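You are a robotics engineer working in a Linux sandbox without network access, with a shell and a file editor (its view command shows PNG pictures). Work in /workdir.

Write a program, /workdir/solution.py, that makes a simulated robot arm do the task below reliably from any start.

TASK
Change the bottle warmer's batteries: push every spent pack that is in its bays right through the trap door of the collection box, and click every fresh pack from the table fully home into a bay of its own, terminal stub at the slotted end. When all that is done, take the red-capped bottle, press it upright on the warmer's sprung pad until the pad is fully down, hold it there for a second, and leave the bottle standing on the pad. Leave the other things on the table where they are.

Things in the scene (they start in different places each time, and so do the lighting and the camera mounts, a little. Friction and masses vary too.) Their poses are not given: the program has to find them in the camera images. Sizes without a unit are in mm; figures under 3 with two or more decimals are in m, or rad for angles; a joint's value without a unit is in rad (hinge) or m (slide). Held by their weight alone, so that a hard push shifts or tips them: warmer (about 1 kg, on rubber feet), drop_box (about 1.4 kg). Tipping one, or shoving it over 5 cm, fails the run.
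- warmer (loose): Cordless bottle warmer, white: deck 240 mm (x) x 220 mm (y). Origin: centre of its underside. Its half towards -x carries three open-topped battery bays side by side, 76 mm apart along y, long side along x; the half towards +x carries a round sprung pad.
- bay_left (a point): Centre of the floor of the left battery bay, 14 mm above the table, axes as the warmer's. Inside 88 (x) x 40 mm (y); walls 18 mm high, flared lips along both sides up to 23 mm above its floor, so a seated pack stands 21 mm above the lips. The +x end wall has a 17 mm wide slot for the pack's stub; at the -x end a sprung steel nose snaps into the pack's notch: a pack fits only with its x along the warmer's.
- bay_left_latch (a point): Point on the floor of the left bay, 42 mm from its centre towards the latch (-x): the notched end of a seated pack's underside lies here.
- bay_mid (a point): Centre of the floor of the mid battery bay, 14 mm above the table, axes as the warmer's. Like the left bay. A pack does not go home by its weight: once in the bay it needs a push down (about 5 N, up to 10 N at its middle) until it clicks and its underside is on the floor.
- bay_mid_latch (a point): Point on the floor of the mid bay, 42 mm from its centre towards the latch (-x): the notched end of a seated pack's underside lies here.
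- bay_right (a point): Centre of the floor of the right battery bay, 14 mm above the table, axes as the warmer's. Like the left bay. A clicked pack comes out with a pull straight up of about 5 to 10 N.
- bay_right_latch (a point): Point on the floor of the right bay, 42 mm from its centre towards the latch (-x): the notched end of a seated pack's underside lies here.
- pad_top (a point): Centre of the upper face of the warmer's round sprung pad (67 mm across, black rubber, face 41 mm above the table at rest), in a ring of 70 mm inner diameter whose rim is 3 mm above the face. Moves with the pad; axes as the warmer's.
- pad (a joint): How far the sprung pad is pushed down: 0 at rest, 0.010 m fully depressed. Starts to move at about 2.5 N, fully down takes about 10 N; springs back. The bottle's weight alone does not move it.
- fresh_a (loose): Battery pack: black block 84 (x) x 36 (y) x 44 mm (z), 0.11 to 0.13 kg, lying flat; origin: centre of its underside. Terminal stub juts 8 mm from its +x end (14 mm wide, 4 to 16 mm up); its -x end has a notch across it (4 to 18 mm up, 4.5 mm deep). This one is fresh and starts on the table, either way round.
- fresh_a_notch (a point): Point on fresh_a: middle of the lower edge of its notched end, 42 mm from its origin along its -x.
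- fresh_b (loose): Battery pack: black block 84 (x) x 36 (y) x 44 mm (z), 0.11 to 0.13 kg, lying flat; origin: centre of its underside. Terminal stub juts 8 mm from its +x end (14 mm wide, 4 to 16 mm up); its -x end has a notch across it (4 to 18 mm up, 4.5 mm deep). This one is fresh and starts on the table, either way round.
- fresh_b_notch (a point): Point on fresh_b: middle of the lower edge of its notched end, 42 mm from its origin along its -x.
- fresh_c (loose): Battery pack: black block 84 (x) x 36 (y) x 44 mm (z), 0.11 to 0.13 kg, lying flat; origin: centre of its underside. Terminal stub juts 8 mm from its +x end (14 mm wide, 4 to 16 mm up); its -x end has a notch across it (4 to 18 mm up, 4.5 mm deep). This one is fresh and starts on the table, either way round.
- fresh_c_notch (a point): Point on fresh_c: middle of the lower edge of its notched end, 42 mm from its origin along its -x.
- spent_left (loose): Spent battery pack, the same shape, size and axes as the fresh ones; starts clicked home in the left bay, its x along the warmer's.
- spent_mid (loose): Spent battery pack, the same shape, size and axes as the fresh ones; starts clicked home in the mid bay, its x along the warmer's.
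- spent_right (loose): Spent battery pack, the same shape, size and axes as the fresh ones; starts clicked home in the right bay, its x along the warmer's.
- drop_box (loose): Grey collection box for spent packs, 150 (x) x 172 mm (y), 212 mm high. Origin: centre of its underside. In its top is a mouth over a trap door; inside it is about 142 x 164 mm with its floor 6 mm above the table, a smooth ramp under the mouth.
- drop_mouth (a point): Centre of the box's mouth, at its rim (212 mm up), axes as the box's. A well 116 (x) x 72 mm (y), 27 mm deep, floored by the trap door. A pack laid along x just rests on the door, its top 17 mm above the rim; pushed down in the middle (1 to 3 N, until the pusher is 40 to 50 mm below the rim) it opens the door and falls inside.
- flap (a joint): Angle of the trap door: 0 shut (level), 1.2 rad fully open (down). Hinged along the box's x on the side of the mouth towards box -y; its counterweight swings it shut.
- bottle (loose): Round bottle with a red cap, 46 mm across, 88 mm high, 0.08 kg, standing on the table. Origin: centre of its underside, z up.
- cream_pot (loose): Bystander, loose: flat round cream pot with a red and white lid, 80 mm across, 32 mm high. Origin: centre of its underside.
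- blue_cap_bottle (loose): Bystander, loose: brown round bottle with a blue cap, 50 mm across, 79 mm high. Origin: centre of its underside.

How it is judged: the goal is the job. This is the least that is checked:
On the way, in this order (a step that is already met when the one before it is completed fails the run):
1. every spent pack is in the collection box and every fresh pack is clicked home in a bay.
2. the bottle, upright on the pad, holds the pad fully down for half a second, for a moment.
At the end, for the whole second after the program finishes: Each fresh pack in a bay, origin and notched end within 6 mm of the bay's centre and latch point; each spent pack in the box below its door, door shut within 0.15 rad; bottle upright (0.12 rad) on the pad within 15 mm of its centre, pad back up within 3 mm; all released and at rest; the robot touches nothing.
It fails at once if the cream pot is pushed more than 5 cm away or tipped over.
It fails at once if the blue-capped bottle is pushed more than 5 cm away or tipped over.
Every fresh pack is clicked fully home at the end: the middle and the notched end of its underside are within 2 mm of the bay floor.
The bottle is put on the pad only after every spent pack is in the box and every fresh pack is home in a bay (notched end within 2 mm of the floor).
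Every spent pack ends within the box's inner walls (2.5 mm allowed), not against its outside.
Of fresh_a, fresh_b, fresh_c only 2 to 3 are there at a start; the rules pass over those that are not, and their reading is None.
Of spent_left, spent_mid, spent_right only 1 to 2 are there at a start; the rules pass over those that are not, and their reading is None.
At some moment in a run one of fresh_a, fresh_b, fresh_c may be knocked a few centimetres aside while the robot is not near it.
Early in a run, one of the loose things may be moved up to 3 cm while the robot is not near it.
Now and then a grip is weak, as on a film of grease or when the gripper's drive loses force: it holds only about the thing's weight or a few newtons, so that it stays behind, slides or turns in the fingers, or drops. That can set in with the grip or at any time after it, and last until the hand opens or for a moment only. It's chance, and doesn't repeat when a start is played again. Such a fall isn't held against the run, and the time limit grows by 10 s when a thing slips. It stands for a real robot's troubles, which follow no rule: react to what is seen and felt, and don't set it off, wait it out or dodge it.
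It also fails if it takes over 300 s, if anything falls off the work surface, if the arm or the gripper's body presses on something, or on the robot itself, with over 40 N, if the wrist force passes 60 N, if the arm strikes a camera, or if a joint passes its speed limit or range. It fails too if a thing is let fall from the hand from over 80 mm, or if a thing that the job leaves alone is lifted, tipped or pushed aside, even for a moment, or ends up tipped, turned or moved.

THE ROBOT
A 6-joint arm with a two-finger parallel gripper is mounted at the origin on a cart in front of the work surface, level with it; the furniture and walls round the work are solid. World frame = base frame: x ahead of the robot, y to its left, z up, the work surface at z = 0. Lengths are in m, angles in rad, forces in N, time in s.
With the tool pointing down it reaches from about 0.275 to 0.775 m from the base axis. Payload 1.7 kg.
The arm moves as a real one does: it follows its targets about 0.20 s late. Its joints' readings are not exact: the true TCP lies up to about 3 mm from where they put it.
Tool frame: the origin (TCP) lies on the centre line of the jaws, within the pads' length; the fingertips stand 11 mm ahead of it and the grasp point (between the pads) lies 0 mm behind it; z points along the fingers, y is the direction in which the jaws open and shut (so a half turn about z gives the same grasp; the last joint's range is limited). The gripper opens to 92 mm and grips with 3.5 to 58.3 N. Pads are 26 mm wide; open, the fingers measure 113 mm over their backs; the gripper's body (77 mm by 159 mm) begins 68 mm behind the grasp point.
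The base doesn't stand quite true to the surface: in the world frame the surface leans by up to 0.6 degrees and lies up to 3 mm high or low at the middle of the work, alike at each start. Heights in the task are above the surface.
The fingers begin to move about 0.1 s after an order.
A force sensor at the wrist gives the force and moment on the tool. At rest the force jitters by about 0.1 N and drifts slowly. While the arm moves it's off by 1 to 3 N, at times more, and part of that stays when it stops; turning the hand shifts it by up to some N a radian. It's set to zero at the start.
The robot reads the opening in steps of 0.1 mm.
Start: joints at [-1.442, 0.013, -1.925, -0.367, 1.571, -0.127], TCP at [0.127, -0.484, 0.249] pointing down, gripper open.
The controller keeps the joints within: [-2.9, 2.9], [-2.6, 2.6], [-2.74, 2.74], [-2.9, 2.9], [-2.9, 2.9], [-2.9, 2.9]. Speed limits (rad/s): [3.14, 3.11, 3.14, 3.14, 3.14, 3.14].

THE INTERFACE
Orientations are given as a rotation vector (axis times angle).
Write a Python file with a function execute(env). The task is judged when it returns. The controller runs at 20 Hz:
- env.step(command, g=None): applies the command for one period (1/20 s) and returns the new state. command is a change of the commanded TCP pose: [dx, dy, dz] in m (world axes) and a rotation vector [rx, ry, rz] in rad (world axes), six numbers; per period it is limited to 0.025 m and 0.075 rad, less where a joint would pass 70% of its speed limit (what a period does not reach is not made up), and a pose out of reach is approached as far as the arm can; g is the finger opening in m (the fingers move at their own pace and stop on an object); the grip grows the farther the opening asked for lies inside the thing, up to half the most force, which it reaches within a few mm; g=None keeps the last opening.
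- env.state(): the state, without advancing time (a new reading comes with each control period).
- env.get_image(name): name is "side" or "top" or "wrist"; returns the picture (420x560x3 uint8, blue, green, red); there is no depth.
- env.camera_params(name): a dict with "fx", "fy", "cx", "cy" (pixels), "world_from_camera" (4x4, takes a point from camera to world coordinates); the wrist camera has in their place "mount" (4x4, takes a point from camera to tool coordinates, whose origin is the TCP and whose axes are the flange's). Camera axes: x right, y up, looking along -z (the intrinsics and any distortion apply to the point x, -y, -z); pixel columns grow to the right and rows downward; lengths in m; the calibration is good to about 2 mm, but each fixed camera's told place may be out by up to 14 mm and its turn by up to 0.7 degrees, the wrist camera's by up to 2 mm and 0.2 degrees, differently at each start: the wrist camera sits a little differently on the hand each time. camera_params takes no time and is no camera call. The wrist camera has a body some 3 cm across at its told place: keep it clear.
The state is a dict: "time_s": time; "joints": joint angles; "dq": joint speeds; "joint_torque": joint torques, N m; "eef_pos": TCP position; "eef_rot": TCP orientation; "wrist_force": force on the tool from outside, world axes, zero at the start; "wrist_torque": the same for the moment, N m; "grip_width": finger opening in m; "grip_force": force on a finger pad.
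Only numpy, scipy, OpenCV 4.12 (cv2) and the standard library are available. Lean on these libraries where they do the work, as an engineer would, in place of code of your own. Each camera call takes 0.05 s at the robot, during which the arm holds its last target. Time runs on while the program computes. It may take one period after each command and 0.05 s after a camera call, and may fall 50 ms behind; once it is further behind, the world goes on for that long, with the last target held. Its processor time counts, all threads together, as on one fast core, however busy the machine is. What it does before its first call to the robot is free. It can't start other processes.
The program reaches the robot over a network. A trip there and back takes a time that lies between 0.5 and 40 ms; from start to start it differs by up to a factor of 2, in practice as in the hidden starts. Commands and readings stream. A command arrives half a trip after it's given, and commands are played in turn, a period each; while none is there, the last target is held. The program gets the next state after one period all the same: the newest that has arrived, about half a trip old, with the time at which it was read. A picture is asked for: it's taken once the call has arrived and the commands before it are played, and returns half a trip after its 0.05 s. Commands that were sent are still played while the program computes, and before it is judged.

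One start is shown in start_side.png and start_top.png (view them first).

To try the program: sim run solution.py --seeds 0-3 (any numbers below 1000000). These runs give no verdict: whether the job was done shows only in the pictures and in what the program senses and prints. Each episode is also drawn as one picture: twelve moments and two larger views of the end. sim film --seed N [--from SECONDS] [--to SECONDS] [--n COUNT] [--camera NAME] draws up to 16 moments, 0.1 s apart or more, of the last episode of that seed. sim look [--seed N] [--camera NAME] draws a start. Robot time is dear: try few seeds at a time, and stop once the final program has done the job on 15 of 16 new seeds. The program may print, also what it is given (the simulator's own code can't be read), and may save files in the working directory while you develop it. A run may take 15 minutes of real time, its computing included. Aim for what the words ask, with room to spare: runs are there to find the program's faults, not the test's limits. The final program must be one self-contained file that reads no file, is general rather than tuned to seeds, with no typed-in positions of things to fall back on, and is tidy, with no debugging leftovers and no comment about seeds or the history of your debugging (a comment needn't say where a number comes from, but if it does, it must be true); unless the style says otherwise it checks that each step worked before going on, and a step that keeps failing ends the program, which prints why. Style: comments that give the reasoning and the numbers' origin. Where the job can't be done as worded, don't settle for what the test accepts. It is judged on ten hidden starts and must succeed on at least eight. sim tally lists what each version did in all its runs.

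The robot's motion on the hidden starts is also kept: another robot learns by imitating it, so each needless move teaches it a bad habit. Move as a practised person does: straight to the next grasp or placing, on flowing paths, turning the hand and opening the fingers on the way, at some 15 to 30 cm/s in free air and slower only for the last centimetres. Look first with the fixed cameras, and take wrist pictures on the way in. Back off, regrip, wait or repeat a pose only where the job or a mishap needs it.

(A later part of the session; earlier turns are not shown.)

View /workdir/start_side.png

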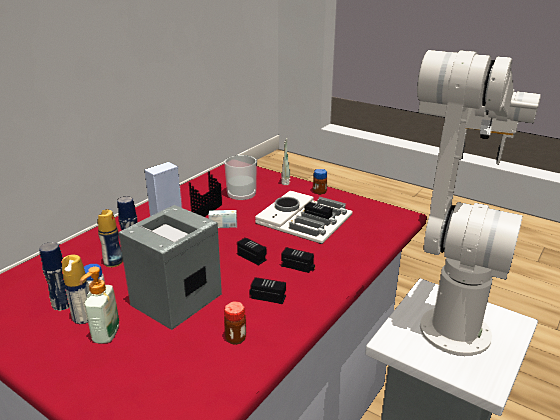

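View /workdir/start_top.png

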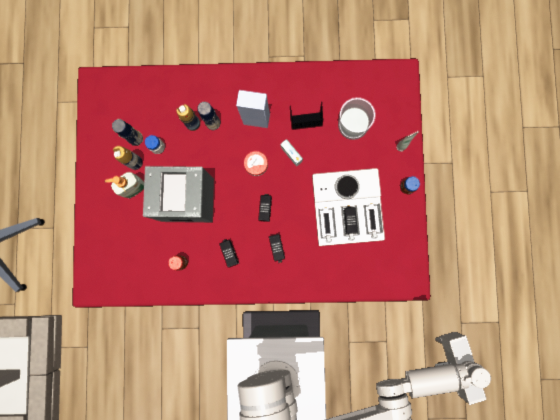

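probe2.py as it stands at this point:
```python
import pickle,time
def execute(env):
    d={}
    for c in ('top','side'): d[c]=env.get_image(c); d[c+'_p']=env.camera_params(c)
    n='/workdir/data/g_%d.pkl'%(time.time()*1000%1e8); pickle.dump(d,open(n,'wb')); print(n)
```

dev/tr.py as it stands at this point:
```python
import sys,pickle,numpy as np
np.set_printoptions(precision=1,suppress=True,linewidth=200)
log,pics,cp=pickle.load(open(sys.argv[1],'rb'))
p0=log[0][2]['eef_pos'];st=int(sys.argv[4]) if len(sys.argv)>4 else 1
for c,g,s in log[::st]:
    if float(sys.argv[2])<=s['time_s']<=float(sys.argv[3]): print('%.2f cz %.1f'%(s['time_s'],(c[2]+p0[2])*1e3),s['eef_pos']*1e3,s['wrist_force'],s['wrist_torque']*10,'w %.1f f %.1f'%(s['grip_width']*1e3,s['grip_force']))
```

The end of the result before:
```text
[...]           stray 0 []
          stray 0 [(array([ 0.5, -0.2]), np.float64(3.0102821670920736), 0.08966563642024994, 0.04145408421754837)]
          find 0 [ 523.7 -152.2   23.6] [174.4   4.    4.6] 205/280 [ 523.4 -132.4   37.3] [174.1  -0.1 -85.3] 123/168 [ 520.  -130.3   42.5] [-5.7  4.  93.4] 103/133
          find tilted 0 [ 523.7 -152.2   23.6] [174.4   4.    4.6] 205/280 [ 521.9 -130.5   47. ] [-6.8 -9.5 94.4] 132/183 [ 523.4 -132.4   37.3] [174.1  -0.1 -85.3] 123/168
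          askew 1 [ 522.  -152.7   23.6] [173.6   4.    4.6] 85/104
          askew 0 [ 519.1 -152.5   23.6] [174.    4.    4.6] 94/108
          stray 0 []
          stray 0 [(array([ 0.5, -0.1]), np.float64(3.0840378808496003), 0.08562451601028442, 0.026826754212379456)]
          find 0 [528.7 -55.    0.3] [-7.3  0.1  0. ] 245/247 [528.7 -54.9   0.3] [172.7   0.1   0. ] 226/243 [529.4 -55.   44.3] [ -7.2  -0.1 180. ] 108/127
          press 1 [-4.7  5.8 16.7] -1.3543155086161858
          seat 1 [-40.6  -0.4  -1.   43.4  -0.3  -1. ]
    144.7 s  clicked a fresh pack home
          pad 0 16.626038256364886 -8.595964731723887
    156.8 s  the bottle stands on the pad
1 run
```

```bash
cd /workdir; (cat try.py; cat <<'E'

def HOOK(r,g):
    if r.log and r.log[-1][2]['time_s']>41.5: raise Gone('enough')
    return g
E
) > tryA.py; (sim run tryA.py --seeds 300 > logt_300.txt 2>&1 & sim run probe2.py --seeds 400-415 > logp1.txt 2>&1 &  sim run probe2.py --seeds 416-431 > logp2.txt 2>&1 & sim run probe2.py --seeds 432-447 > logp3.txt 2>&1 ; wait); grep -E "warmer|press|seat|pkl| s  " logt_300.txt; ls data/g_* | wc -l; cat dev/lib.py
```

```text
      0.3 s  2 spent and 2 fresh packs
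          warmer 1 [ 561.7 -239.1    1.6] [-6.4  0.1 -0. ] 84/88
          warmer 0 [ 562.4 -237.8    0.7] [-6.3  0.1  0. ] 87/95
     12.0 s  pushed a spent pack through the door
          warmer 1 [ 560.  -236.5    1.9] [-6.5  0.1  0. ] 107/109
          warmer 0 [ 560.5 -236.3    1.5] [-6.3  0.1  0. ] 92/92
          press 1 [-4.   2.6 15.4] 0.5646669195244689
          seat 1 [-40.7  -0.7   0.8  43.3  -0.5   0.8]
     21.6 s  clicked a fresh pack home
          warmer 1 [ 559.7 -238.8    2.7] [-6.8  0.1 -0. ] 100/122
          warmer 0 [ 560.5 -238.2    2.9] [-6.5  0.1  0. ] 89/120
     33.9 s  pushed a spent pack through the door
          warmer 1 [ 557.8 -236.2    1.2] [-6.   0.1 -0. ] 69/81
          warmer 0 [ 558.7 -237.9    3.4] [-5.9  0.1 -0. ] 79/98
          press 1 [-5.8  7.4 19.9] 17.174394165686003
     40.8 s  fresh pack: it is not in the bay
    /workdir/data/r_24092071.pkl
49
import pickle,sys,time
exec(open('/workdir/dev/part1.py').read()+open('/workdir/dev/part2.py').read()+open('/workdir/dev/part3.py').read())
np.set_printoptions(precision=2,suppress=True,linewidth=200)
class Fake:
    def __init__(s,a,b,im,cp): s.s=[a,a,b];s.im=im;s.cp=cp
    def state(s): return s.s.pop(0) if len(s.s)>1 else s.s[0]
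    def get_image(s,n): return s.im
    def camera_params(s,n): return s.cp[n]
def load(f):
    d=pickle.load(open(f,'rb'))
    if len(d)==4: return d[0],[('wrist',a,b,im) for t,a,b,im,n in d[1]],{'wrist':d[3]}
    return d
def getview(D,i):
    n,a,b,im=D[1][i]
    if n!='wrist': return View(im,D[2][n],D[2][n]['world_from_camera'])
    return Arm(Fake(a,b,im,D[2])).look()
def fs(f): return f"{f.pose[:3,3]*1e3} {Rotation.from_matrix(f.pose[:3,:3]).as_euler('ZYX',True)} {f.hits}/{f.seen}"
def overlay(v,items,k=2):
    im=v.image.copy();im[v.clear==0]=im[v.clear==0]//2+np.uint8([60,0,0]);im=cv2.resize(im,None,fx=k,fy=k)
    for m,T in items:
        for p in v.project(apply(T,m[:,:3])): cv2.circle(im,tuple(np.round(p*k+k/2-.5).astype(int).tolist()),1,(0,255,0),-1)
    return im
```

```bash
cd /workdir/dev; cat > t5.py <<'E'
from lib import *
D=load('../data/r_24092071.pkl')
idx=[i for i,p in enumerate(D[1]) if p[0]=='wrist' and p[2]['time_s']>37.5]
print(idx,[D[1][i][2]['time_s'] for i in idx])
ims=[]
T=pose(.5582,-.237,.0018,np.radians(-6))
for i in idx:
    v=getview(D,i)
    v.paint(v.clear,v.tool@pose(z=.041,roll=np.pi),np.vstack([PACK_BODY,PACK_STUB])*(1.1,1.1,1),0)
    m=warmer_model([0,2])
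    f=v.fit(m,T,(X,Y,Z,YAW),(4,3,2)); g=v.fit(m,pose(z=.0018-f.pose[2,3])@f.pose,(X,Y,YAW),(4,4))
    print(v.tool[:3,3]*1e3,fs(f),fs(g))
    ims.append(overlay(v,[(m,g.pose)]))
ims=ims[-3:]+[ims[0]*0]
cv2.imwrite('/tmp/m0.png',np.vstack([np.hstack(ims[:2]),np.hstack(ims[2:4])]))
E
python3 t5.py; python3 tr.py ../data/r_24092071.pkl 39.4 41 1
```

View /tmp/m0.png

```text
[24, 25, 26] [38.975, 39.3083, 40.8333]
[ 513.4  -107.39  122.15] [ 557.83 -236.16    1.32] [-5.96  0.    0.  ] 68/80 [ 558.08 -235.9     1.8 ] [-5.79  0.    0.  ] 78/79
[ 519.5  -151.38  116.66] [ 558.53 -237.88    3.3 ] [-5.83  0.    0.  ] 81/98 [ 557.86 -238.29    1.8 ] [-5.67  0.    0.  ] 85/97
[ 519.01 -157.77   71.99] [ 558.58 -238.51    1.74] [-4.74  0.    0.  ] 24/42 [ 558.93 -238.58    1.8 ] [-4.99  0.    0.  ] 28/38
39.41 cz 102.6 [ 520.2 -155.   111. ] [ 0.  -0.2 -1.2] [ 0.1 -0.  -0.1] w 35.8 f 29.1
39.46 cz 100.0 [ 520.6 -155.5  110. ] [-0.3  0.  -0.7] [ 0.1 -0.1 -0.1] w 35.8 f 29.1
39.51 cz 97.3 [ 520.7 -155.7  108.9] [-0.5 -0.1 -0.4] [ 0.1 -0.2 -0.1] w 35.8 f 29.1
39.56 cz 94.7 [ 520.5 -155.8  107. ] [ 0.6 -0.  -1. ] [ 0.2 -0.2 -0.1] w 35.8 f 29.1
39.61 cz 92.1 [ 519.9 -155.7  104.6] [ 0.5  0.4 -0.9] [ 0.2  0.  -0. ] w 35.8 f 29.1
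39.66 cz 89.5 [ 519.3 -155.8  101.7] [ 0.2 -0.2 -1.5] [ 0.2  0.  -0.1] w 35.8 f 29.1
39.71 cz 87.0 [ 518.8 -156.    98.8] [-1.   0.1 -0.4] [ 0.3  0.  -0.1] w 35.8 f 29.1
39.76 cz 84.6 [ 518.5 -156.4   96.1] [-0.9 -0.6 -0.7] [ 0.1 -0.  -0.1] w 35.8 f 29.1
39.81 cz 82.3 [ 518.4 -156.7   93.4] [-0.1 -0.5 -0.6] [ 0.2 -0.  -0.1] w 35.8 f 29.1
39.86 cz 80.2 [ 518.3 -157.1   90.8] [ 0.2  0.4 -0.3] [ 0.1 -0.  -0.1] w 35.8 f 29.1
39.91 cz 78.4 [ 518.2 -157.3   88.3] [ 0.2 -0.4  0.1] [ 0.1 -0.1 -0. ] w 35.8 f 29.1
39.96 cz 77.0 [ 518.1 -157.5   85.9] [ 0.   0.2 -0.7] [ 0.1 -0.2 -0. ] w 35.8 f 29.1
40.01 cz 75.8 [ 518.1 -157.5   83.6] [-1.1  0.7 -1.3] [ 0.1 -0.  -0. ] w 35.8 f 29.1
40.06 cz 74.8 [ 518.  -157.6   81.5] [ 0.8  0.3 -1.8] [ 0.1 -0.1 -0.1] w 35.8 f 29.1
40.11 cz 73.9 [ 518.  -157.6   79.7] [ 0.4  0.7 -0.5] [ 0.2 -0.  -0.1] w 35.8 f 29.1
40.16 cz 73.0 [ 518.  -157.6   78.2] [-0.2  0.6 -0.3] [ 0.2  0.  -0.1] w 35.8 f 29.1
40.21 cz 72.1 [ 518.  -157.6   77. ] [ 0.3 -0.2 -0.5] [ 0.2 -0.1 -0.1] w 35.8 f 29.1
40.26 cz 71.2 [ 518.1 -157.6   75.9] [-0.4  0.1 -0.9] [ 0.2 -0.  -0. ] w 35.8 f 29.1
40.31 cz 70.3 [ 518.1 -157.7   74.9] [-0.3 -0.  -1.3] [ 0.2 -0.2 -0.1] w 35.8 f 29.1
40.36 cz 69.4 [ 518.3 -157.7   74.2] [-1.7  2.3  6. ] [ 2.6  4.4 -0.5] w 35.8 f 29.2
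40.41 cz 68.5 [ 518.9 -157.9   74.1] [-3.2  3.9 11. ] [ 6.7  8.2 -1.3] w 35.8 f 29.2
40.46 cz 67.6 [ 519.4 -158.    74. ] [-4.2  5.7 16. ] [10.  11.4 -1.6] w 35.8 f 29.2
40.51 cz 71.4 [ 520.  -158.1   74. ] [-5.8  7.4 19.9] [13.2 14.4 -2. ] w 35.8 f 29.2
40.56 cz 73.9 [ 520.4 -158.1   73.8] [-6.8  9.  24.6] [15.8 16.3 -1.5] w 35.8 f 29.2
40.61 cz 73.9 [ 520.6 -158.2   73.8] [-8.1  9.4 24.6] [16.7 19.  -1.9] w 35.8 f 29.2
40.66 cz 73.9 [ 520.7 -158.2   73.8] [-9.  10.1 25.2] [17.9 20.3 -1.7] w 35.8 f 29.2
40.71 cz 73.9 [ 520.3 -158.2   73.3] [-1.  -0.7 -2. ] [ 0.2 -0.1 -0.2] w 37.7 f 0.3
40.76 cz 73.9 [ 519.2 -157.8   72.2] [-0.2  0.5 -1. ] [ 0.7 -0.  -0. ] w 46.6 f 0.2
40.88 cz 73.9 [ 518.5 -157.7   71.5] [0.3 0.3 0.1] [ 0.3 -0.1  0.1] w 57.2 f 0.0
40.93 cz 73.9 [ 518.7 -157.8   71.7] [0.1 0.4 0.3] [ 0.1 -0.2 -0. ] w 57.8 f 0.0
40.98 cz 73.9 [ 518.9 -157.9   71.9] [0.4 0.4 0.2] [ 0.1 -0.1 -0.1] w 57.9 f 0.0
```

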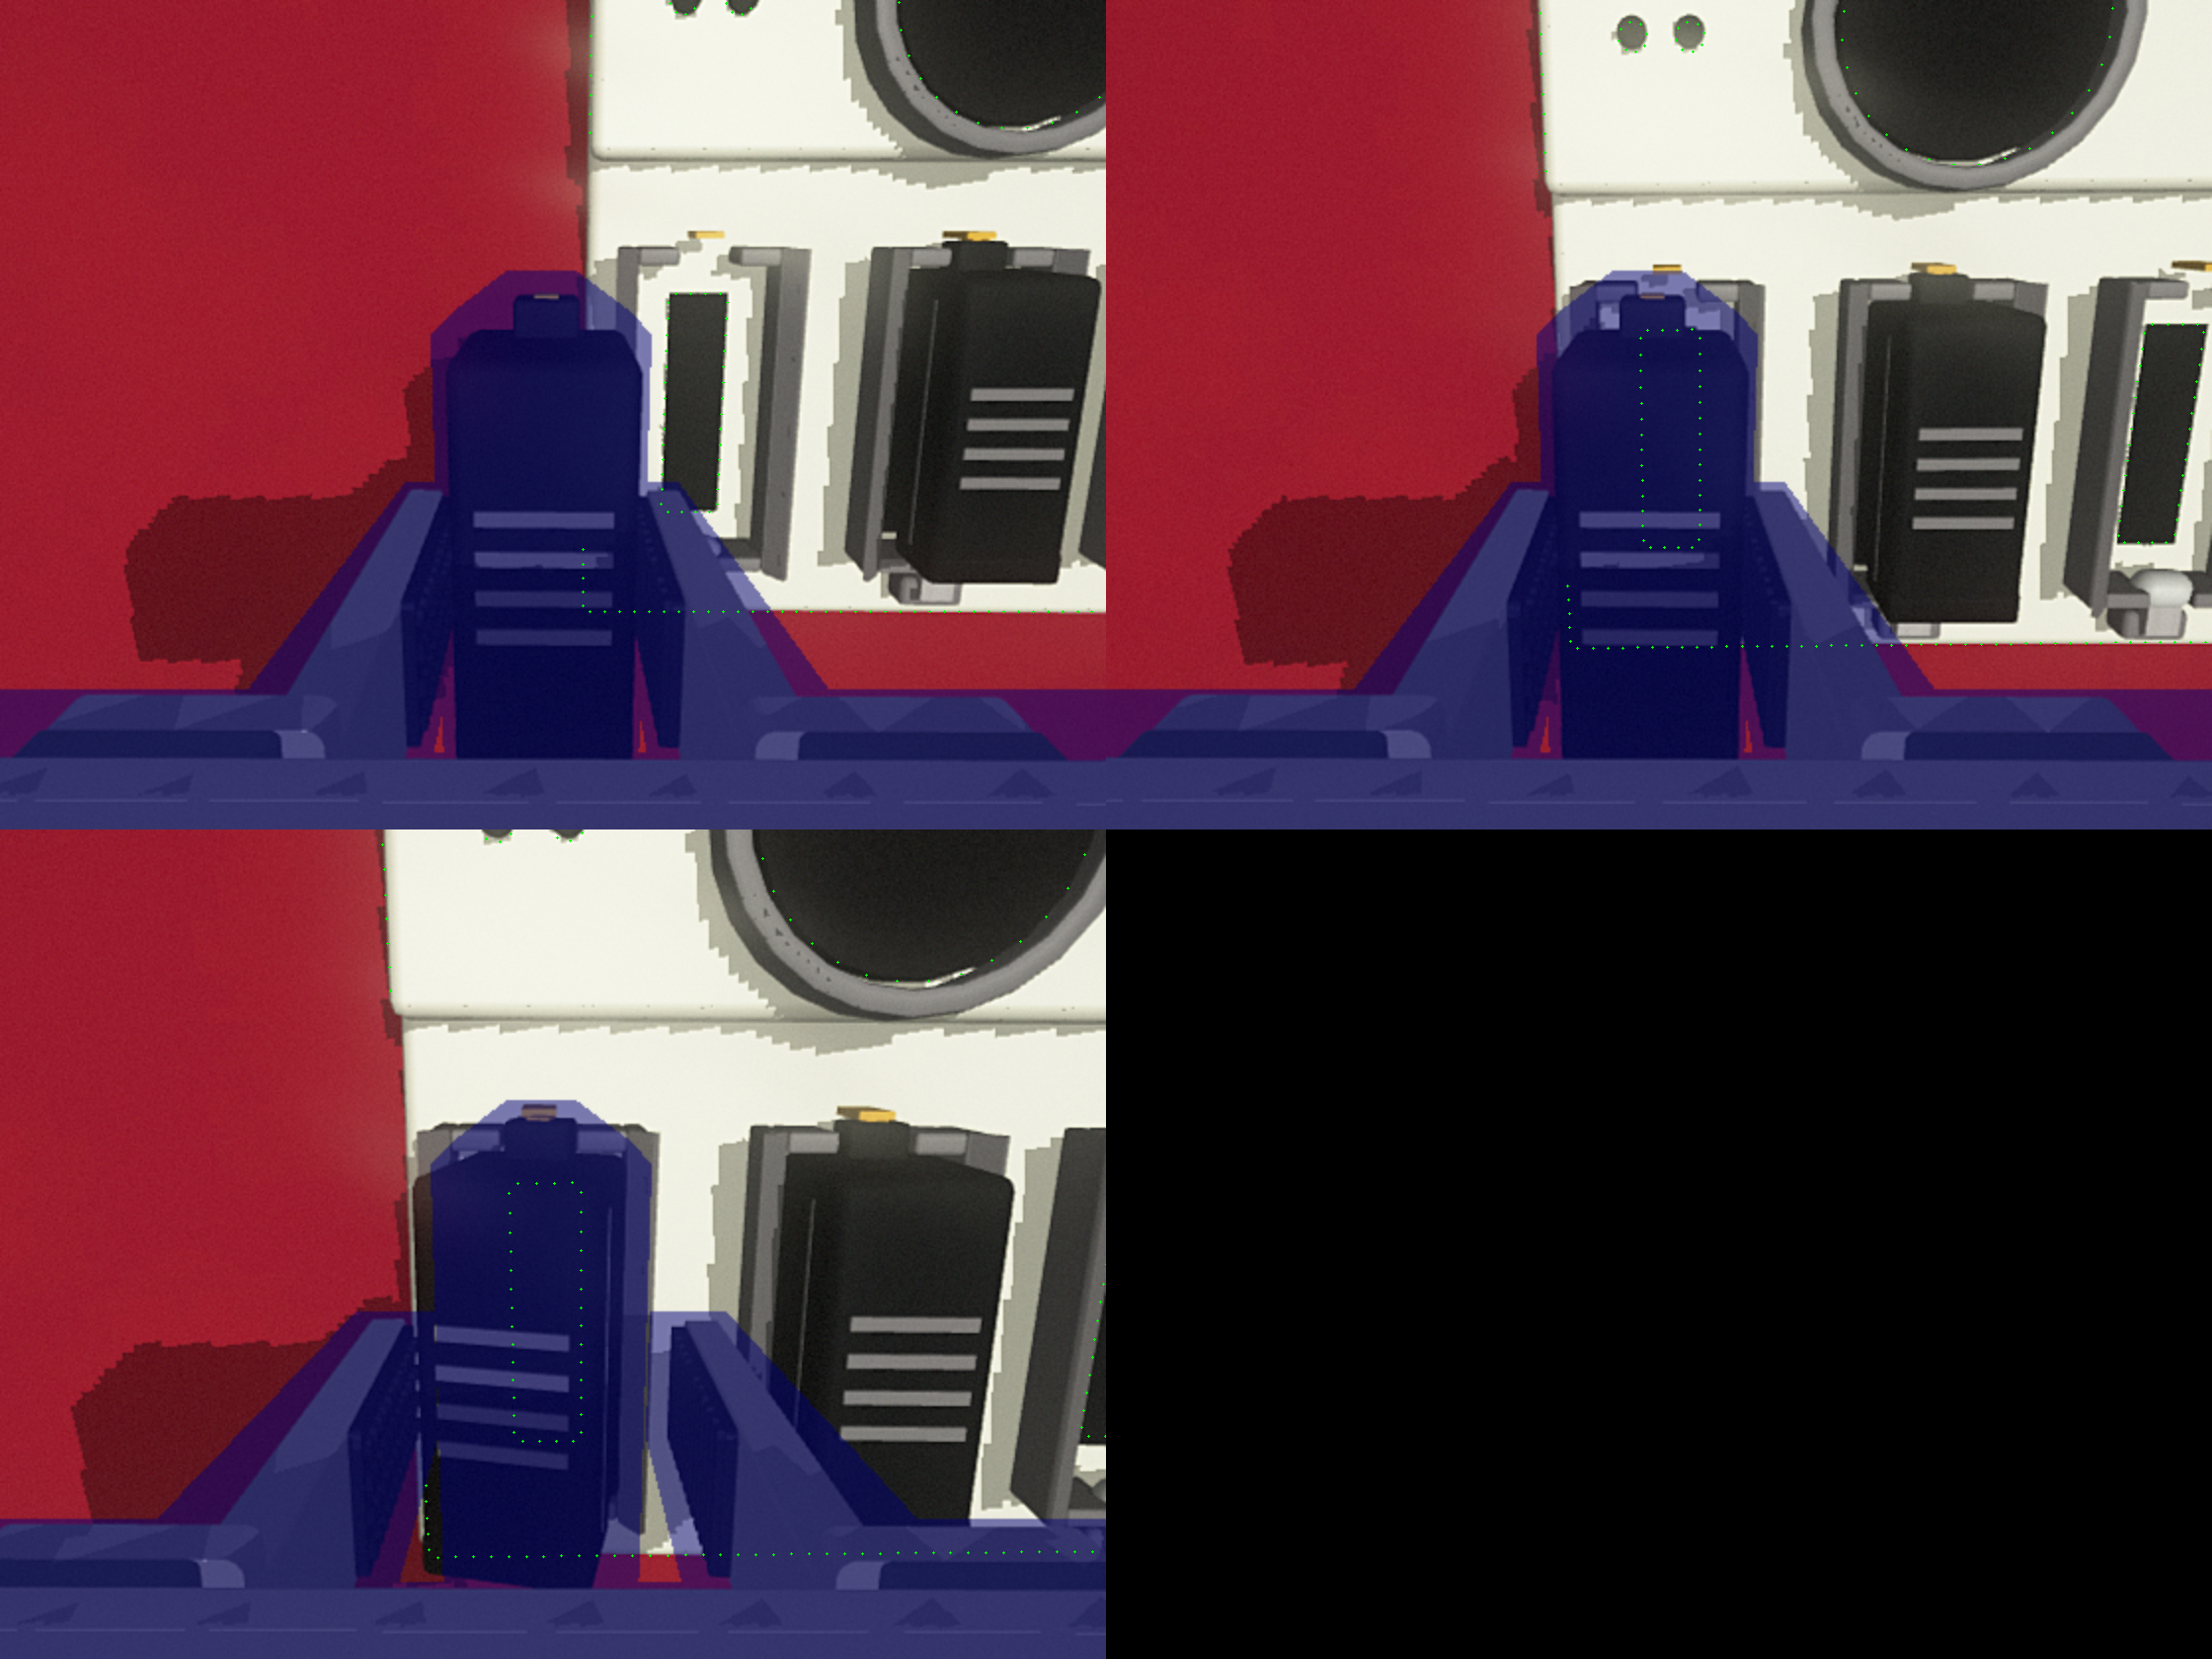

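```bash
cd /workdir/dev; cat > t6.py <<'E'
from lib import *
D=load('../data/r_24092071.pkl')
for i,p in enumerate(D[1]): print(i,p[0],round(p[2]['time_s'],1),end=' | ')
T=pose(.560,-.237,.0018,np.radians(-6.3))
ims=[]
for i,empty in((11,[0,1]),(12,[0,1]),(13,[0]),(24,[0,2])):
    v=getview(D,i)
    v.paint(v.clear,v.tool@pose(z=.041,roll=np.pi),np.vstack([PACK_BODY,PACK_STUB])*(1.1,1.1,1),0)
    f=v.fit(warmer_model(empty),T,range(6),(6,4,3,2)); print(i,fs(f))
    # rectified at z=37mm
    xs=np.arange(.02,-.11,-.00025); ys=np.arange(.12,-.12,-.00025)
    G=np.stack(np.meshgrid(xs,ys,indexing='ij'),-1); P=np.concatenate([G,np.full(G.shape[:2]+(1,),.037)],-1)
    uv=v.project(apply(f.pose,P)).astype(np.float32); im=cv2.remap(v.image,uv,None,cv2.INTER_CUBIC)
    for y in BAY_Y:
        for d in(-.026,.026): im[::4,int(round((.12-y-d)/.00025))]=(0,255,0)
    for d in (-.046,.046): im[int(round((.02-BAY_X-d)/.00025)),::4]=(0,255,0)
    ims.append(im)
cv2.imwrite('/tmp/m0.png',np.vstack([np.hstack(ims[:2]),np.hstack(ims[2:4])]))
print(D[2]['wrist'])
E
python3 t6.py
```

View /tmp/m0.png

```text
0 top 0.1 | 1 side 0.3 | 2 wrist 2.1 | 3 wrist 2.5 | 4 wrist 3.9 | 5 top 4.0 | 6 wrist 7.5 | 7 wrist 7.8 | 8 wrist 13.6 | 9 wrist 14.0 | 10 wrist 15.4 | 11 wrist 18.5 | 12 wrist 18.9 | 13 wrist 21.5 | 14 top 21.6 | 15 wrist 24.4 | 16 wrist 24.8 | 17 wrist 26.2 | 18 top 26.3 | 19 wrist 29.3 | 20 wrist 29.6 | 21 wrist 35.2 | 22 wrist 35.7 | 23 wrist 37.1 | 24 wrist 39.0 | 25 wrist 39.3 | 26 wrist 40.8 | 27 top 41.6 | 28 side 41.7 | 11 [ 559.78 -237.29    0.82] [-6.61  0.57  0.71] 72/89
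12 [ 560.49 -236.04    1.18] [-6.32  0.15 -0.39] 69/92
13 [ 560.06 -237.12   -1.66] [-6.35  2.16  0.63] 55/83
24 [ 558.5  -236.33    3.21] [-5.58 -0.33 -1.54] 71/79
{'fx': 422.9275038705144, 'fy': 422.9275038705144, 'cx': 276.19561531567643, 'cy': 213.2398195441606, 'mount': array([[ 0.  ,  0.97,  0.24,  0.07],
       [ 1.  , -0.  , -0.  ,  0.  ],
       [-0.  ,  0.24, -0.97, -0.15],
       [ 0.  ,  0.  ,  0.  ,  1.  ]])}
```

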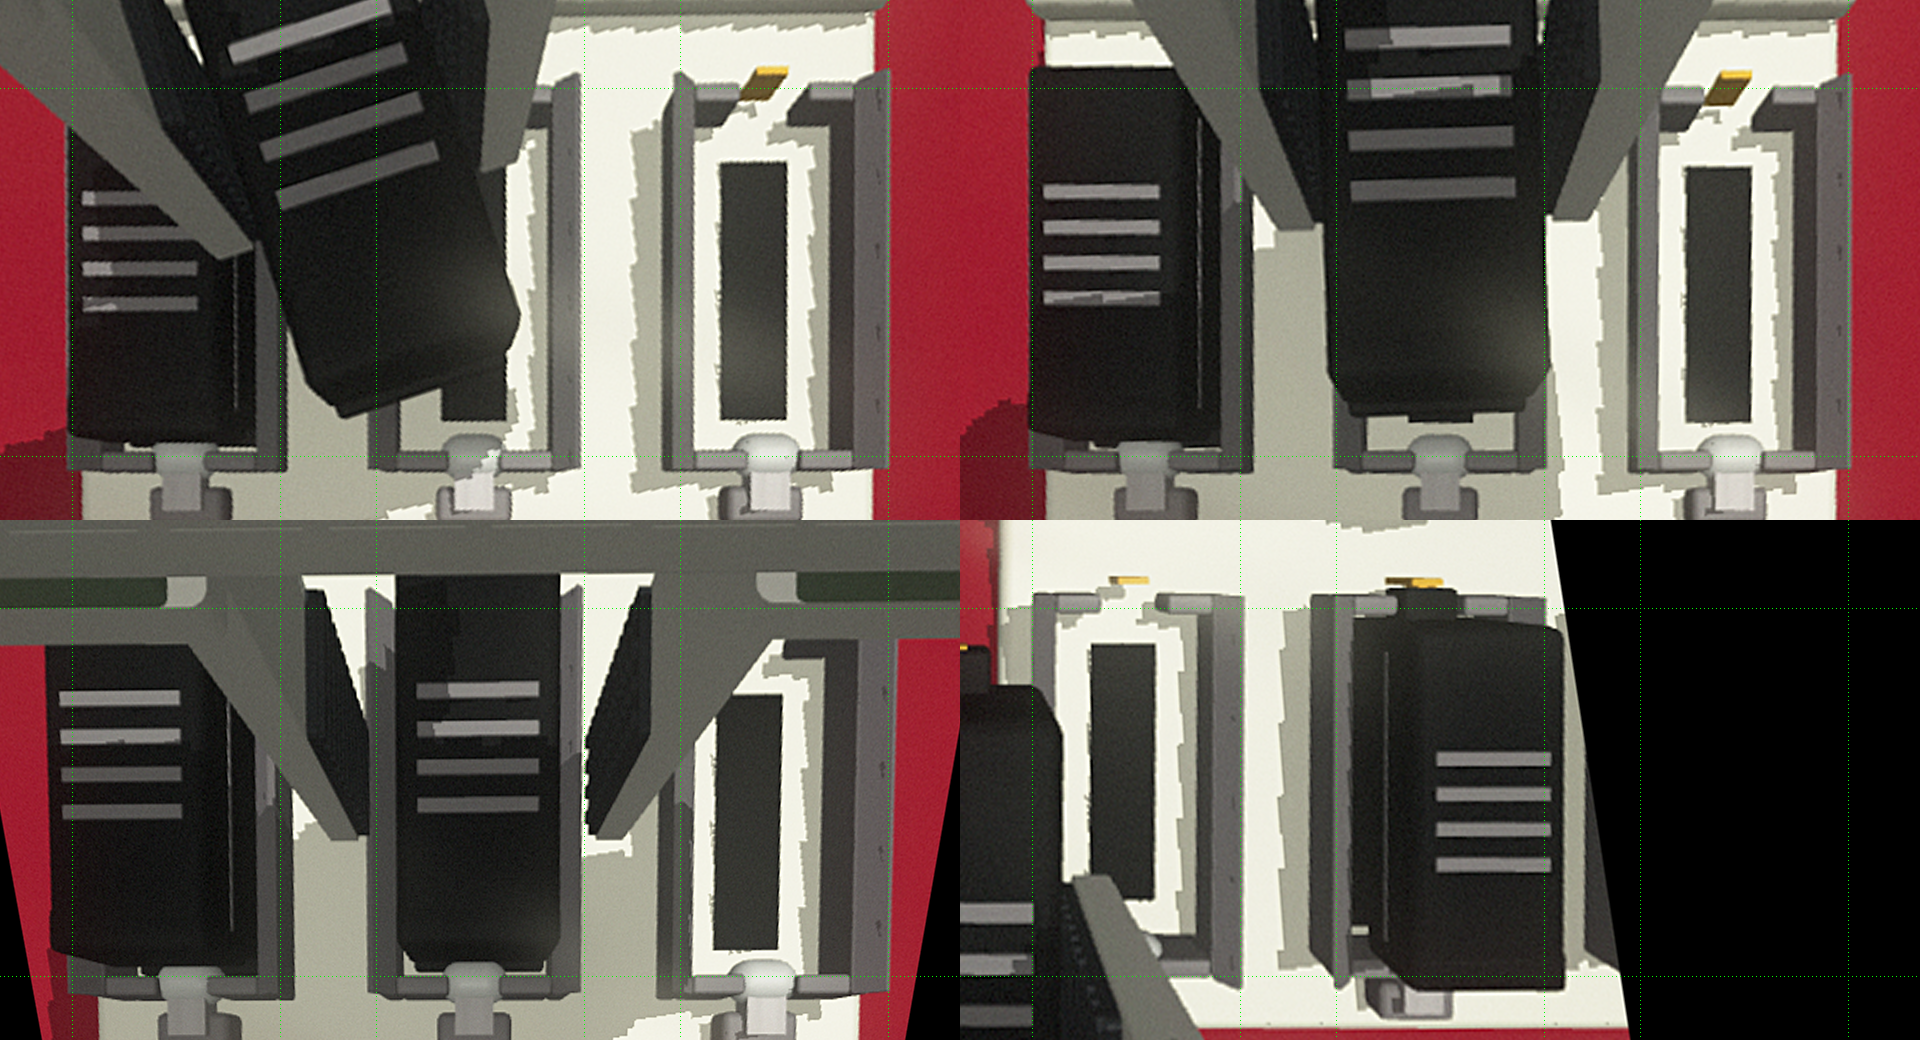

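```bash
cd /workdir/dev; cat > t7.py <<'E'
from lib import *
import glob
ev=[]
for f in sorted(glob.glob('../data/r_*.pkl'),key=lambda f:__import__('os').path.getmtime(f))[-45:]:
    try: D=load(f)
    except Exception: continue
    P=D[1]
    if P[0][0]!='top': continue
    W=find_warmer_and_box(getview(D,0))[0].pose
    for i in range(3,len(P)):
        n,a,b,im=P[i]
        if n=='wrist' and P[i-1][0]=='wrist' and P[i-2][0]=='wrist' and .05<b['eef_pos'][2]<.08 and b['grip_force']<1 and P[i-1][2]['grip_force']>10 and P[i-2][2]['grip_force']>10 and P[i-1][2]['eef_pos'][2]>.08 and P[i-1][2]['grip_width']<.04 and outside(W,WARMER,b['eef_pos'])==0:
            ev.append((f,W,[P[i-2],P[i-1],P[i]],D[2]))
pickle.dump(ev,open('/tmp/ev.pkl','wb')); print(len(ev))
E
python3 t7.py
cat > t8.py <<'E'
from lib import *
ev=pickle.load(open('/tmp/ev.pkl','rb'))
def views(e):
    out=[]
    for k in range(3):
        v=getview((0,e[2],e[3]),k)
        if k<2: v.paint(v.clear,v.tool@pose(z=.041,roll=np.pi),np.vstack([PACK_BODY,PACK_STUB,PACK_STUB*(-1,1,1)])*(1.1,1.1,1),0)
        out.append(v)
    return out
def prep(e):
    vs=views(e); v=vs[0]; m=np.vstack([DECK,LAMPS])
    T,_=v.search([(m[::2],turned(e[1],a)) for a in (-.05,0,.05)],.04); T=v.fit(m,T,(X,Y,YAW),(8,5)).pose
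    T=v.fit(m,T,(X,Y,Z,YAW),(4,3,2)).pose
    i=int(np.argmin([gap(apply(T,(BAY_X,y,0)),vs[2].tool[:3,3]) for y in BAY_Y]))
    empty=[i]+[j for j in range(3) if j!=i and max([vv.fit(STRIPS[j],T,(X,Y),(4,3)).hits for vv in vs[:2]])>20]
    return vs,T,i,empty
if __name__=='__main__':
  rows=[]
  for e in ev:
    vs,T,i,empty=prep(e)
    v=vs[1]; f=v.fit(warmer_model(empty),T,(X,Y,Z,YAW),(4,3,2))
    eye=apply(np.linalg.inv(f.pose),v.eye)
    for j in range(3):
        if abs(j-i)!=1: continue
        s=np.sign(eye[1]-BAY_Y[j])
        ys=np.arange(.018,.030,.0001); xs=np.linspace(-.04,.04,30)
        pts=block(BAY_X+xs,BAY_Y[j]+s*ys,[BAY_FLOOR]); p=apply(f.pose,pts)
        ok=v.sample(v.clear,p).reshape(30,-1).all(1); I=v.sample(v.planes[0],p).reshape(30,-1)[ok]
        if ok.sum()>5:
            g=np.diff(np.log(np.median(I,0)+10)); g=np.maximum(np.convolve(g,np.ones(7),'same'),0)**4; rows.append((i,j,1e3*g@(ys[1:]-5e-5)/g.sum()))
  rows=np.array(rows)
  for i,j in((0,1),(1,0),(1,2),(2,1)):
    r=rows[(rows[:,0]==i)&(rows[:,1]==j),2]; print(i,j,len(r),np.median(r),r.std(),np.sort(r))
E
python3 t8.py
```

```text
61
0 1 27 24.796494659017878 0.5673989579522473 [23.21 23.28 23.66 23.8  23.88 24.08 24.42 24.47 24.59 24.62 24.72 24.73 24.77 24.8  24.81 24.82 24.83 24.85 24.86 25.   25.02 25.1  25.13 25.15 25.2  25.21 25.23]
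1 0 28 24.273246325475974 0.2368831186014761 [23.85 23.89 23.9  23.91 23.92 23.97 24.   24.03 24.06 24.08 24.09 24.2  24.21 24.21 24.34 24.37 24.38 24.38 24.38 24.41 24.41 24.42 24.43 24.43 24.46 24.47 24.49 24.79]
1 2 28 24.850145996915543 0.2049567662119579 [24.16 24.21 24.58 24.66 24.69 24.71 24.71 24.73 24.75 24.76 24.82 24.82 24.82 24.85 24.85 24.86 24.86 24.89 24.9  24.91 24.91 24.91 24.92 24.92 24.93 24.98 24.99 25.17]
2 1 6 24.334234853687 0.09247079161916755 [24.21 24.31 24.33 24.34 24.38 24.52]
```

```bash
cd /workdir/dev; cat > t9.py <<'E'
from t8 import *
def side(y,z,s,x0=BAY_X-.044,x1=BAY_X+.044,ch=BRIGHT,step=.004):
    # brighter on the s side
    return edges([(x0,y,z),(x1,y,z)][::int(s)],ch,step,closed=False)
def local(v,T,deck=True):
    ey=apply(np.linalg.inv(T),v.eye)[1]; rows=[]
    for y in BAY_Y:
        if abs(ey-y)<.02: rows+=[side(y+s*.0267,.037,s) for s in(-1,1)]
        elif .055<abs(ey-y)<.1: s=np.sign(ey-y); rows.append(side(y+s*.0245,.014,s))
    if deck and abs(ey)>.066: s=np.sign(ey); rows.append(side(s*.11,.012,-s,-.095,0,GREY))
    return np.vstack(rows) if rows else np.zeros((0,7))
res=[]
for e in ev:
    vs,T,i,empty=prep(e); v=vs[1]; bay=(BAY_X,BAY_Y[i],.032)
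    m=warmer_model(empty)
    f0=vs[0].fit(m,T,(X,Y,Z,YAW),(4,3,2)); f=v.fit(m,f0.pose,(X,Y,Z,YAW),(4,3,2)); z=(f0.pose[2,3]+f.pose[2,3])/2
    A=v.fit(m,pose(z=z-f.pose[2,3])@f.pose,(X,Y,YAW),(4,4)).pose
    m2=np.vstack([m,local(v,A)])
    f2=v.fit(m2,f0.pose,(X,Y,Z,YAW),(4,3,2))
    B=v.fit(m2,pose(z=z-f2.pose[2,3])@f2.pose,(X,Y,YAW),(4,4)).pose
    near=np.abs(m2[:,1]-apply(np.linalg.inv(A),v.eye)[1])<.1
    C=v.fit(m2[near],pose(z=z-f2.pose[2,3])@f2.pose,(X,Y,YAW),(4,3)).pose
    w=vs[2]; lips=np.vstack([side(BAY_Y[i]+s*.0267,.037,s,step=.002) for s in(-1,1)])
    R=w.fit(lips,C,(Y,Z,YAW),(6,4,3,2),C[:3,:3])
    d=[apply(np.linalg.inv(R.pose),apply(U,bay))[1]-bay[1] for U in(f0.pose,A,f2.pose,B,C)]
    dt=e[2][1][2]['time_s']-e[2][1][1]['time_s']; vel=(e[2][1][2]['eef_pos']-e[2][1][1]['eef_pos'])/dt
    dy=[np.degrees(wrap(yaw_of(U)-yaw_of(R.pose))) for U in(A,C)]
    fl=abs(wrap(yaw_of(w.tool)))>1.5
    res.append([i,fl,*np.array(d)*1e3,*dy,vel[1]*1e3,dt*1e3]); print(e[0][-12:-4],np.array(res[-1]),R.hits,R.seen,f2.hits,f2.seen)
res=np.array(res)
for i in range(3):
  for fl in(0,1):
    r=res[(res[:,0]==i)&(res[:,1]==fl)]
    if len(r): print(i,fl,len(r),r.mean(0)[2:],r.std(0)[2:])
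E
python3 t9.py
```

```text
20777712 [ 1.    1.   -1.43 -0.39 -0.35 -0.35 -0.36  0.08  0.07  0.48 83.3 ] 38 38 157 163
20777712 [  0.     0.    -0.49  -1.06  -0.66  -0.82  -0.07   0.35  -0.02 -14.83  75.  ] 38 38 92 142
20790974 [  1.     0.     1.19  -0.01   0.06   0.02   0.02  -0.04  -0.05 -24.74  83.3 ] 34 34 155 173
20790974 [  2.     1.     0.14   0.05  -0.08  -0.    -0.06   0.07   0.08 -17.72  83.4 ] 34 34 106 107
20790974 [  0.     0.     1.7    0.3    0.25   0.33   0.35  -0.16  -0.19 -19.67  83.3 ] 34 34 84 120
20815555 [  1.     0.     1.15  -0.34  -0.21  -0.19  -0.18  -0.03  -0.04 -19.58  66.6 ] 42 42 115 135
20815555 [  0.     1.    -0.3   -0.56  -0.35  -0.13  -0.1   -0.01   0.05 -10.76  75.  ] 42 42 63 64
20815555 [  2.     0.     0.82   0.32   0.11   0.17   0.1   -0.16  -0.1  -16.32  75.  ] 43 43 101 114
20830000 [  0.     0.     0.75  -0.74  -0.14  -0.28   0.1    0.16  -0.28 -24.39  83.3 ] 40 40 104 150
20830000 [  1.     1.    -0.35  -0.09  -0.2   -0.05  -0.06   0.02   0.03 -12.08  75.  ] 39 39 122 126
20830000 [  2.     0.    -1.64  -0.58  -0.38  -0.48  -0.46   0.95   1.1  -16.26  83.3 ] 39 40 86 99
21223050 [  1.     0.     0.85  -0.22  -0.11  -0.17  -0.19  -0.13  -0.13 -39.18  66.7 ] 42 47 145 175
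21223050 [ 1.    0.   -0.43 -0.4  -0.29 -0.37 -0.36  0.01 -0.   -5.02 75.  ] 35 42 137 163
21223050 [  0.     0.    -0.73  -0.47   0.09  -0.15   0.32   0.07  -0.25 -40.    66.7 ] 35 43 102 121
21503779 [  0.     0.     1.02  -0.24   0.2    0.11   0.45   0.14  -0.16 -31.83  66.7 ] 43 43 111 156
21503779 [  1.     1.     0.06  -0.43  -0.38  -0.32  -0.3    0.19   0.16 -33.9   66.6 ] 42 42 127 160
21657033 [ 1.    1.   -1.58 -0.37 -0.35 -0.34 -0.33  0.04  0.02 -0.05 75.  ] 34 37 152 158
21657033 [  0.     0.    -0.47  -0.9   -0.38  -0.71   0.02   0.26  -0.12 -33.54  83.3 ] 36 36 109 161
21684650 [  0.     0.     0.97  -0.21   0.16   0.08   0.08   0.03  -0.07 -39.12  66.7 ] 43 43 119 132
21684650 [  1.     1.    -0.17  -0.22  -0.07  -0.03   0.01   0.21   0.18 -24.14  66.7 ] 42 43 125 129
21708818 [  2.     1.    -0.49  -0.59  -0.64  -0.6   -0.58   0.18   0.17 -36.69  75.  ] 37 37 164 164
21708818 [  1.     1.     0.65  -0.67  -0.6   -0.56  -0.54   0.02  -0.02 -43.47  75.  ] 37 37 131 132
21915000 [  1.     1.     0.64  -0.68  -0.68  -0.62  -0.65   0.07   0.06 -33.76  83.4 ] 38 40 155 159
21915000 [  0.     0.     1.07  -0.85   0.25  -0.04   0.4    0.31   0.02 -36.85  75.  ] 32 38 121 162
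22022759 [  1.     1.    -0.74  -0.42  -0.41  -0.37  -0.4    0.18   0.18 -35.06  75.  ] 36 37 153 158
22022759 [  0.     0.    -0.49  -0.82   0.11  -0.45   0.31   0.32  -0.03 -31.98  75.  ] 33 38 106 155
22034915 [  0.     0.     1.44   0.06   0.27   0.18   0.34  -0.14  -0.28 -26.57  83.4 ] 33 38 140 158
22034915 [  1.     0.     1.03  -0.33  -0.2   -0.15  -0.13  -0.02  -0.04 -38.9   83.3 ] 34 38 137 155
22138462 [  1.     1.     0.68  -0.45  -0.44  -0.39  -0.42   0.19   0.18 -31.46  75.  ] 37 39 153 158
22138462 [  0.     0.     1.18  -0.7    0.08  -0.38   0.31   0.31  -0.09 -28.72  75.  ] 34 39 112 155
22164343 [  1.     1.     0.67  -0.68  -0.7   -0.64  -0.66   0.06   0.05 -30.83  83.4 ] 37 39 154 158
22164343 [  0.     0.     1.04  -0.89   0.15  -0.37   0.12   0.27  -0.03 -34.5   83.3 ] 32 39 122 164
22395184 [  0.     0.    -0.36  -0.17  -0.03  -0.08   0.09   1.8    1.67 -34.22  83.4 ] 29 36 113 138
22395184 [  1.     0.    -1.09  -0.46  -0.42  -0.43  -0.45   1.72   1.73 -33.17  83.4 ] 30 38 156 178
22395184 [  0.     1.    -0.97  -0.66   0.07  -0.45  -0.05  -0.13  -0.21 -22.83  83.4 ] 33 37 86 94
22404531 [  0.     1.     1.29   0.33   0.89   0.45   0.6   -0.2   -0.21 -26.73  83.4 ] 36 37 124 134
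22404531 [  1.     0.     1.2   -0.56  -0.34  -0.28  -0.26  -0.07  -0.02 -44.64  83.4 ] 36 39 123 153
22710730 [  0.     0.    -0.86  -0.39  -0.33  -0.29  -0.13  -0.05  -0.18 -37.86  83.3 ] 37 39 132 156
22710730 [  1.     0.     0.55  -0.43  -0.17  -0.21  -0.13   0.06   0.08 -42.22  75.  ] 37 38 131 151
22717467 [  0.     1.     1.26   0.36   0.95   0.47   0.62  -0.23  -0.22 -24.32  83.4 ] 38 38 124 134
22717467 [  1.     0.    -0.95  -0.57  -0.28  -0.34  -0.31  -0.06  -0.12 -29.29  83.3 ] 35 39 118 150
22730157 [  1.     0.    -1.14  -0.18  -0.12  -0.07  -0.07   0.1    0.12 -40.63  66.6 ] 42 42 124 143
22730157 [  0.     0.     1.55  -0.1    0.18   0.06   0.54   0.23  -0.05 -31.53  75.  ] 44 44 102 120
22740616 [  0.     0.    -0.72  -0.05  -0.04   0.03   0.15  -0.14  -0.26 -28.36  75.  ] 34 38 135 154
22740616 [  1.     0.     0.33  -0.68  -0.57  -0.49  -0.48  -0.05  -0.04 -38.38  83.3 ] 32 37 131 153
23150470 [  1.     1.    -2.6   -0.79  -0.79  -0.76  -0.78   0.     0.   -30.3   83.3 ] 37 37 158 163
23150470 [  0.     0.     0.9   -0.95  -0.35  -0.78   0.05   0.23  -0.14 -47.08  75.  ] 39 39 108 160
23165531 [  2.     0.    -1.18  -0.14  -0.34  -0.22  -0.16  -0.21  -0.21 -27.76  83.4 ] 37 40 127 153
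23165531 [  0.     1.     1.05   0.01   0.01   0.15   0.05   0.07   0.09 -27.86  83.3 ] 36 38 121 128
23165531 [  1.     0.    -0.88  -0.34  -0.3   -0.28  -0.28  -0.04   0.21 -33.94  75.  ] 33 40 84 141
23167393 [  1.     1.    -0.09  -0.66  -0.43  -0.46  -0.42   0.05   0.04 -24.82  83.3 ] 35 35 127 134
23167393 [  0.     0.    -1.16   3.86   0.09  -1.13  -1.14  -1.9    0.76 -34.3   83.3 ] 39 39 69 122
23269625 [  1.     1.     0.65  -0.46  -0.45  -0.4   -0.43   0.16   0.15 -31.61  75.  ] 37 39 155 159
23269625 [  0.     0.     1.25  -0.62   0.15  -0.27   0.37   0.28  -0.06 -33.14  75.  ] 35 39 129 165
23293509 [  1.     1.     0.61  -0.47  -0.45  -0.41  -0.44   0.16   0.15 -34.12  75.  ] 38 40 151 158
23293509 [  0.     0.     1.    -0.97   0.14  -0.18   0.19   0.28  -0.03 -40.16  83.3 ] 33 38 117 163
23305016 [  2.     0.     0.62   0.13  -0.11   0.01   0.09  -0.23  -0.27 -23.8   75.  ] 34 38 122 145
23305016 [  0.     1.    -0.11   0.24   0.28   0.35   0.24   0.17   0.2  -31.39  75.  ] 36 38 121 129
23305016 [  1.     0.    -0.87  -0.83  -0.53  -0.5   -0.47   0.11   0.22 -41.42  83.4 ] 35 40 82 105
24092071 [  1.     1.    -0.64  -0.34  -0.14  -0.14  -0.1    0.03  -0.   -26.46  83.3 ] 37 37 126 128
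24092071 [  0.     0.     0.47  -0.13  -0.67  -0.81  -0.94  -0.43  -0.02 -36.16  83.3 ] 38 41 81 97
0 0 21 [  0.43  -0.29  -0.02  -0.28   0.09   0.11   0.01 -32.61  77.78] [0.9  1.   0.28 0.38 0.41 0.61 0.42 7.09 5.92]
0 1 6 [  0.37  -0.05   0.31   0.14   0.23  -0.06  -0.05 -23.98  80.58] [0.87 0.42 0.47 0.33 0.29 0.15 0.17 6.5  3.95]
1 0 13 [  0.07  -0.41  -0.27  -0.27  -0.25   0.12   0.15 -33.16  77.56] [ 0.94  0.21  0.17  0.15  0.15  0.47  0.47 10.73  6.86]
1 1 15 [ -0.24  -0.47  -0.43  -0.39  -0.39   0.1    0.08 -26.1   77.22] [ 0.97  0.19  0.2   0.2   0.21  0.07  0.07 12.25  5.67]
2 0 4 [ -0.35  -0.07  -0.18  -0.13  -0.11   0.09   0.13 -21.04  79.18] [1.08 0.34 0.2  0.24 0.23 0.5  0.56 4.95 4.18]
2 1 2 [ -0.18  -0.27  -0.36  -0.3   -0.32   0.12   0.13 -27.21  79.2 ] [0.32 0.32 0.28 0.3  0.26 0.06 0.05 9.48 4.2 ]
```

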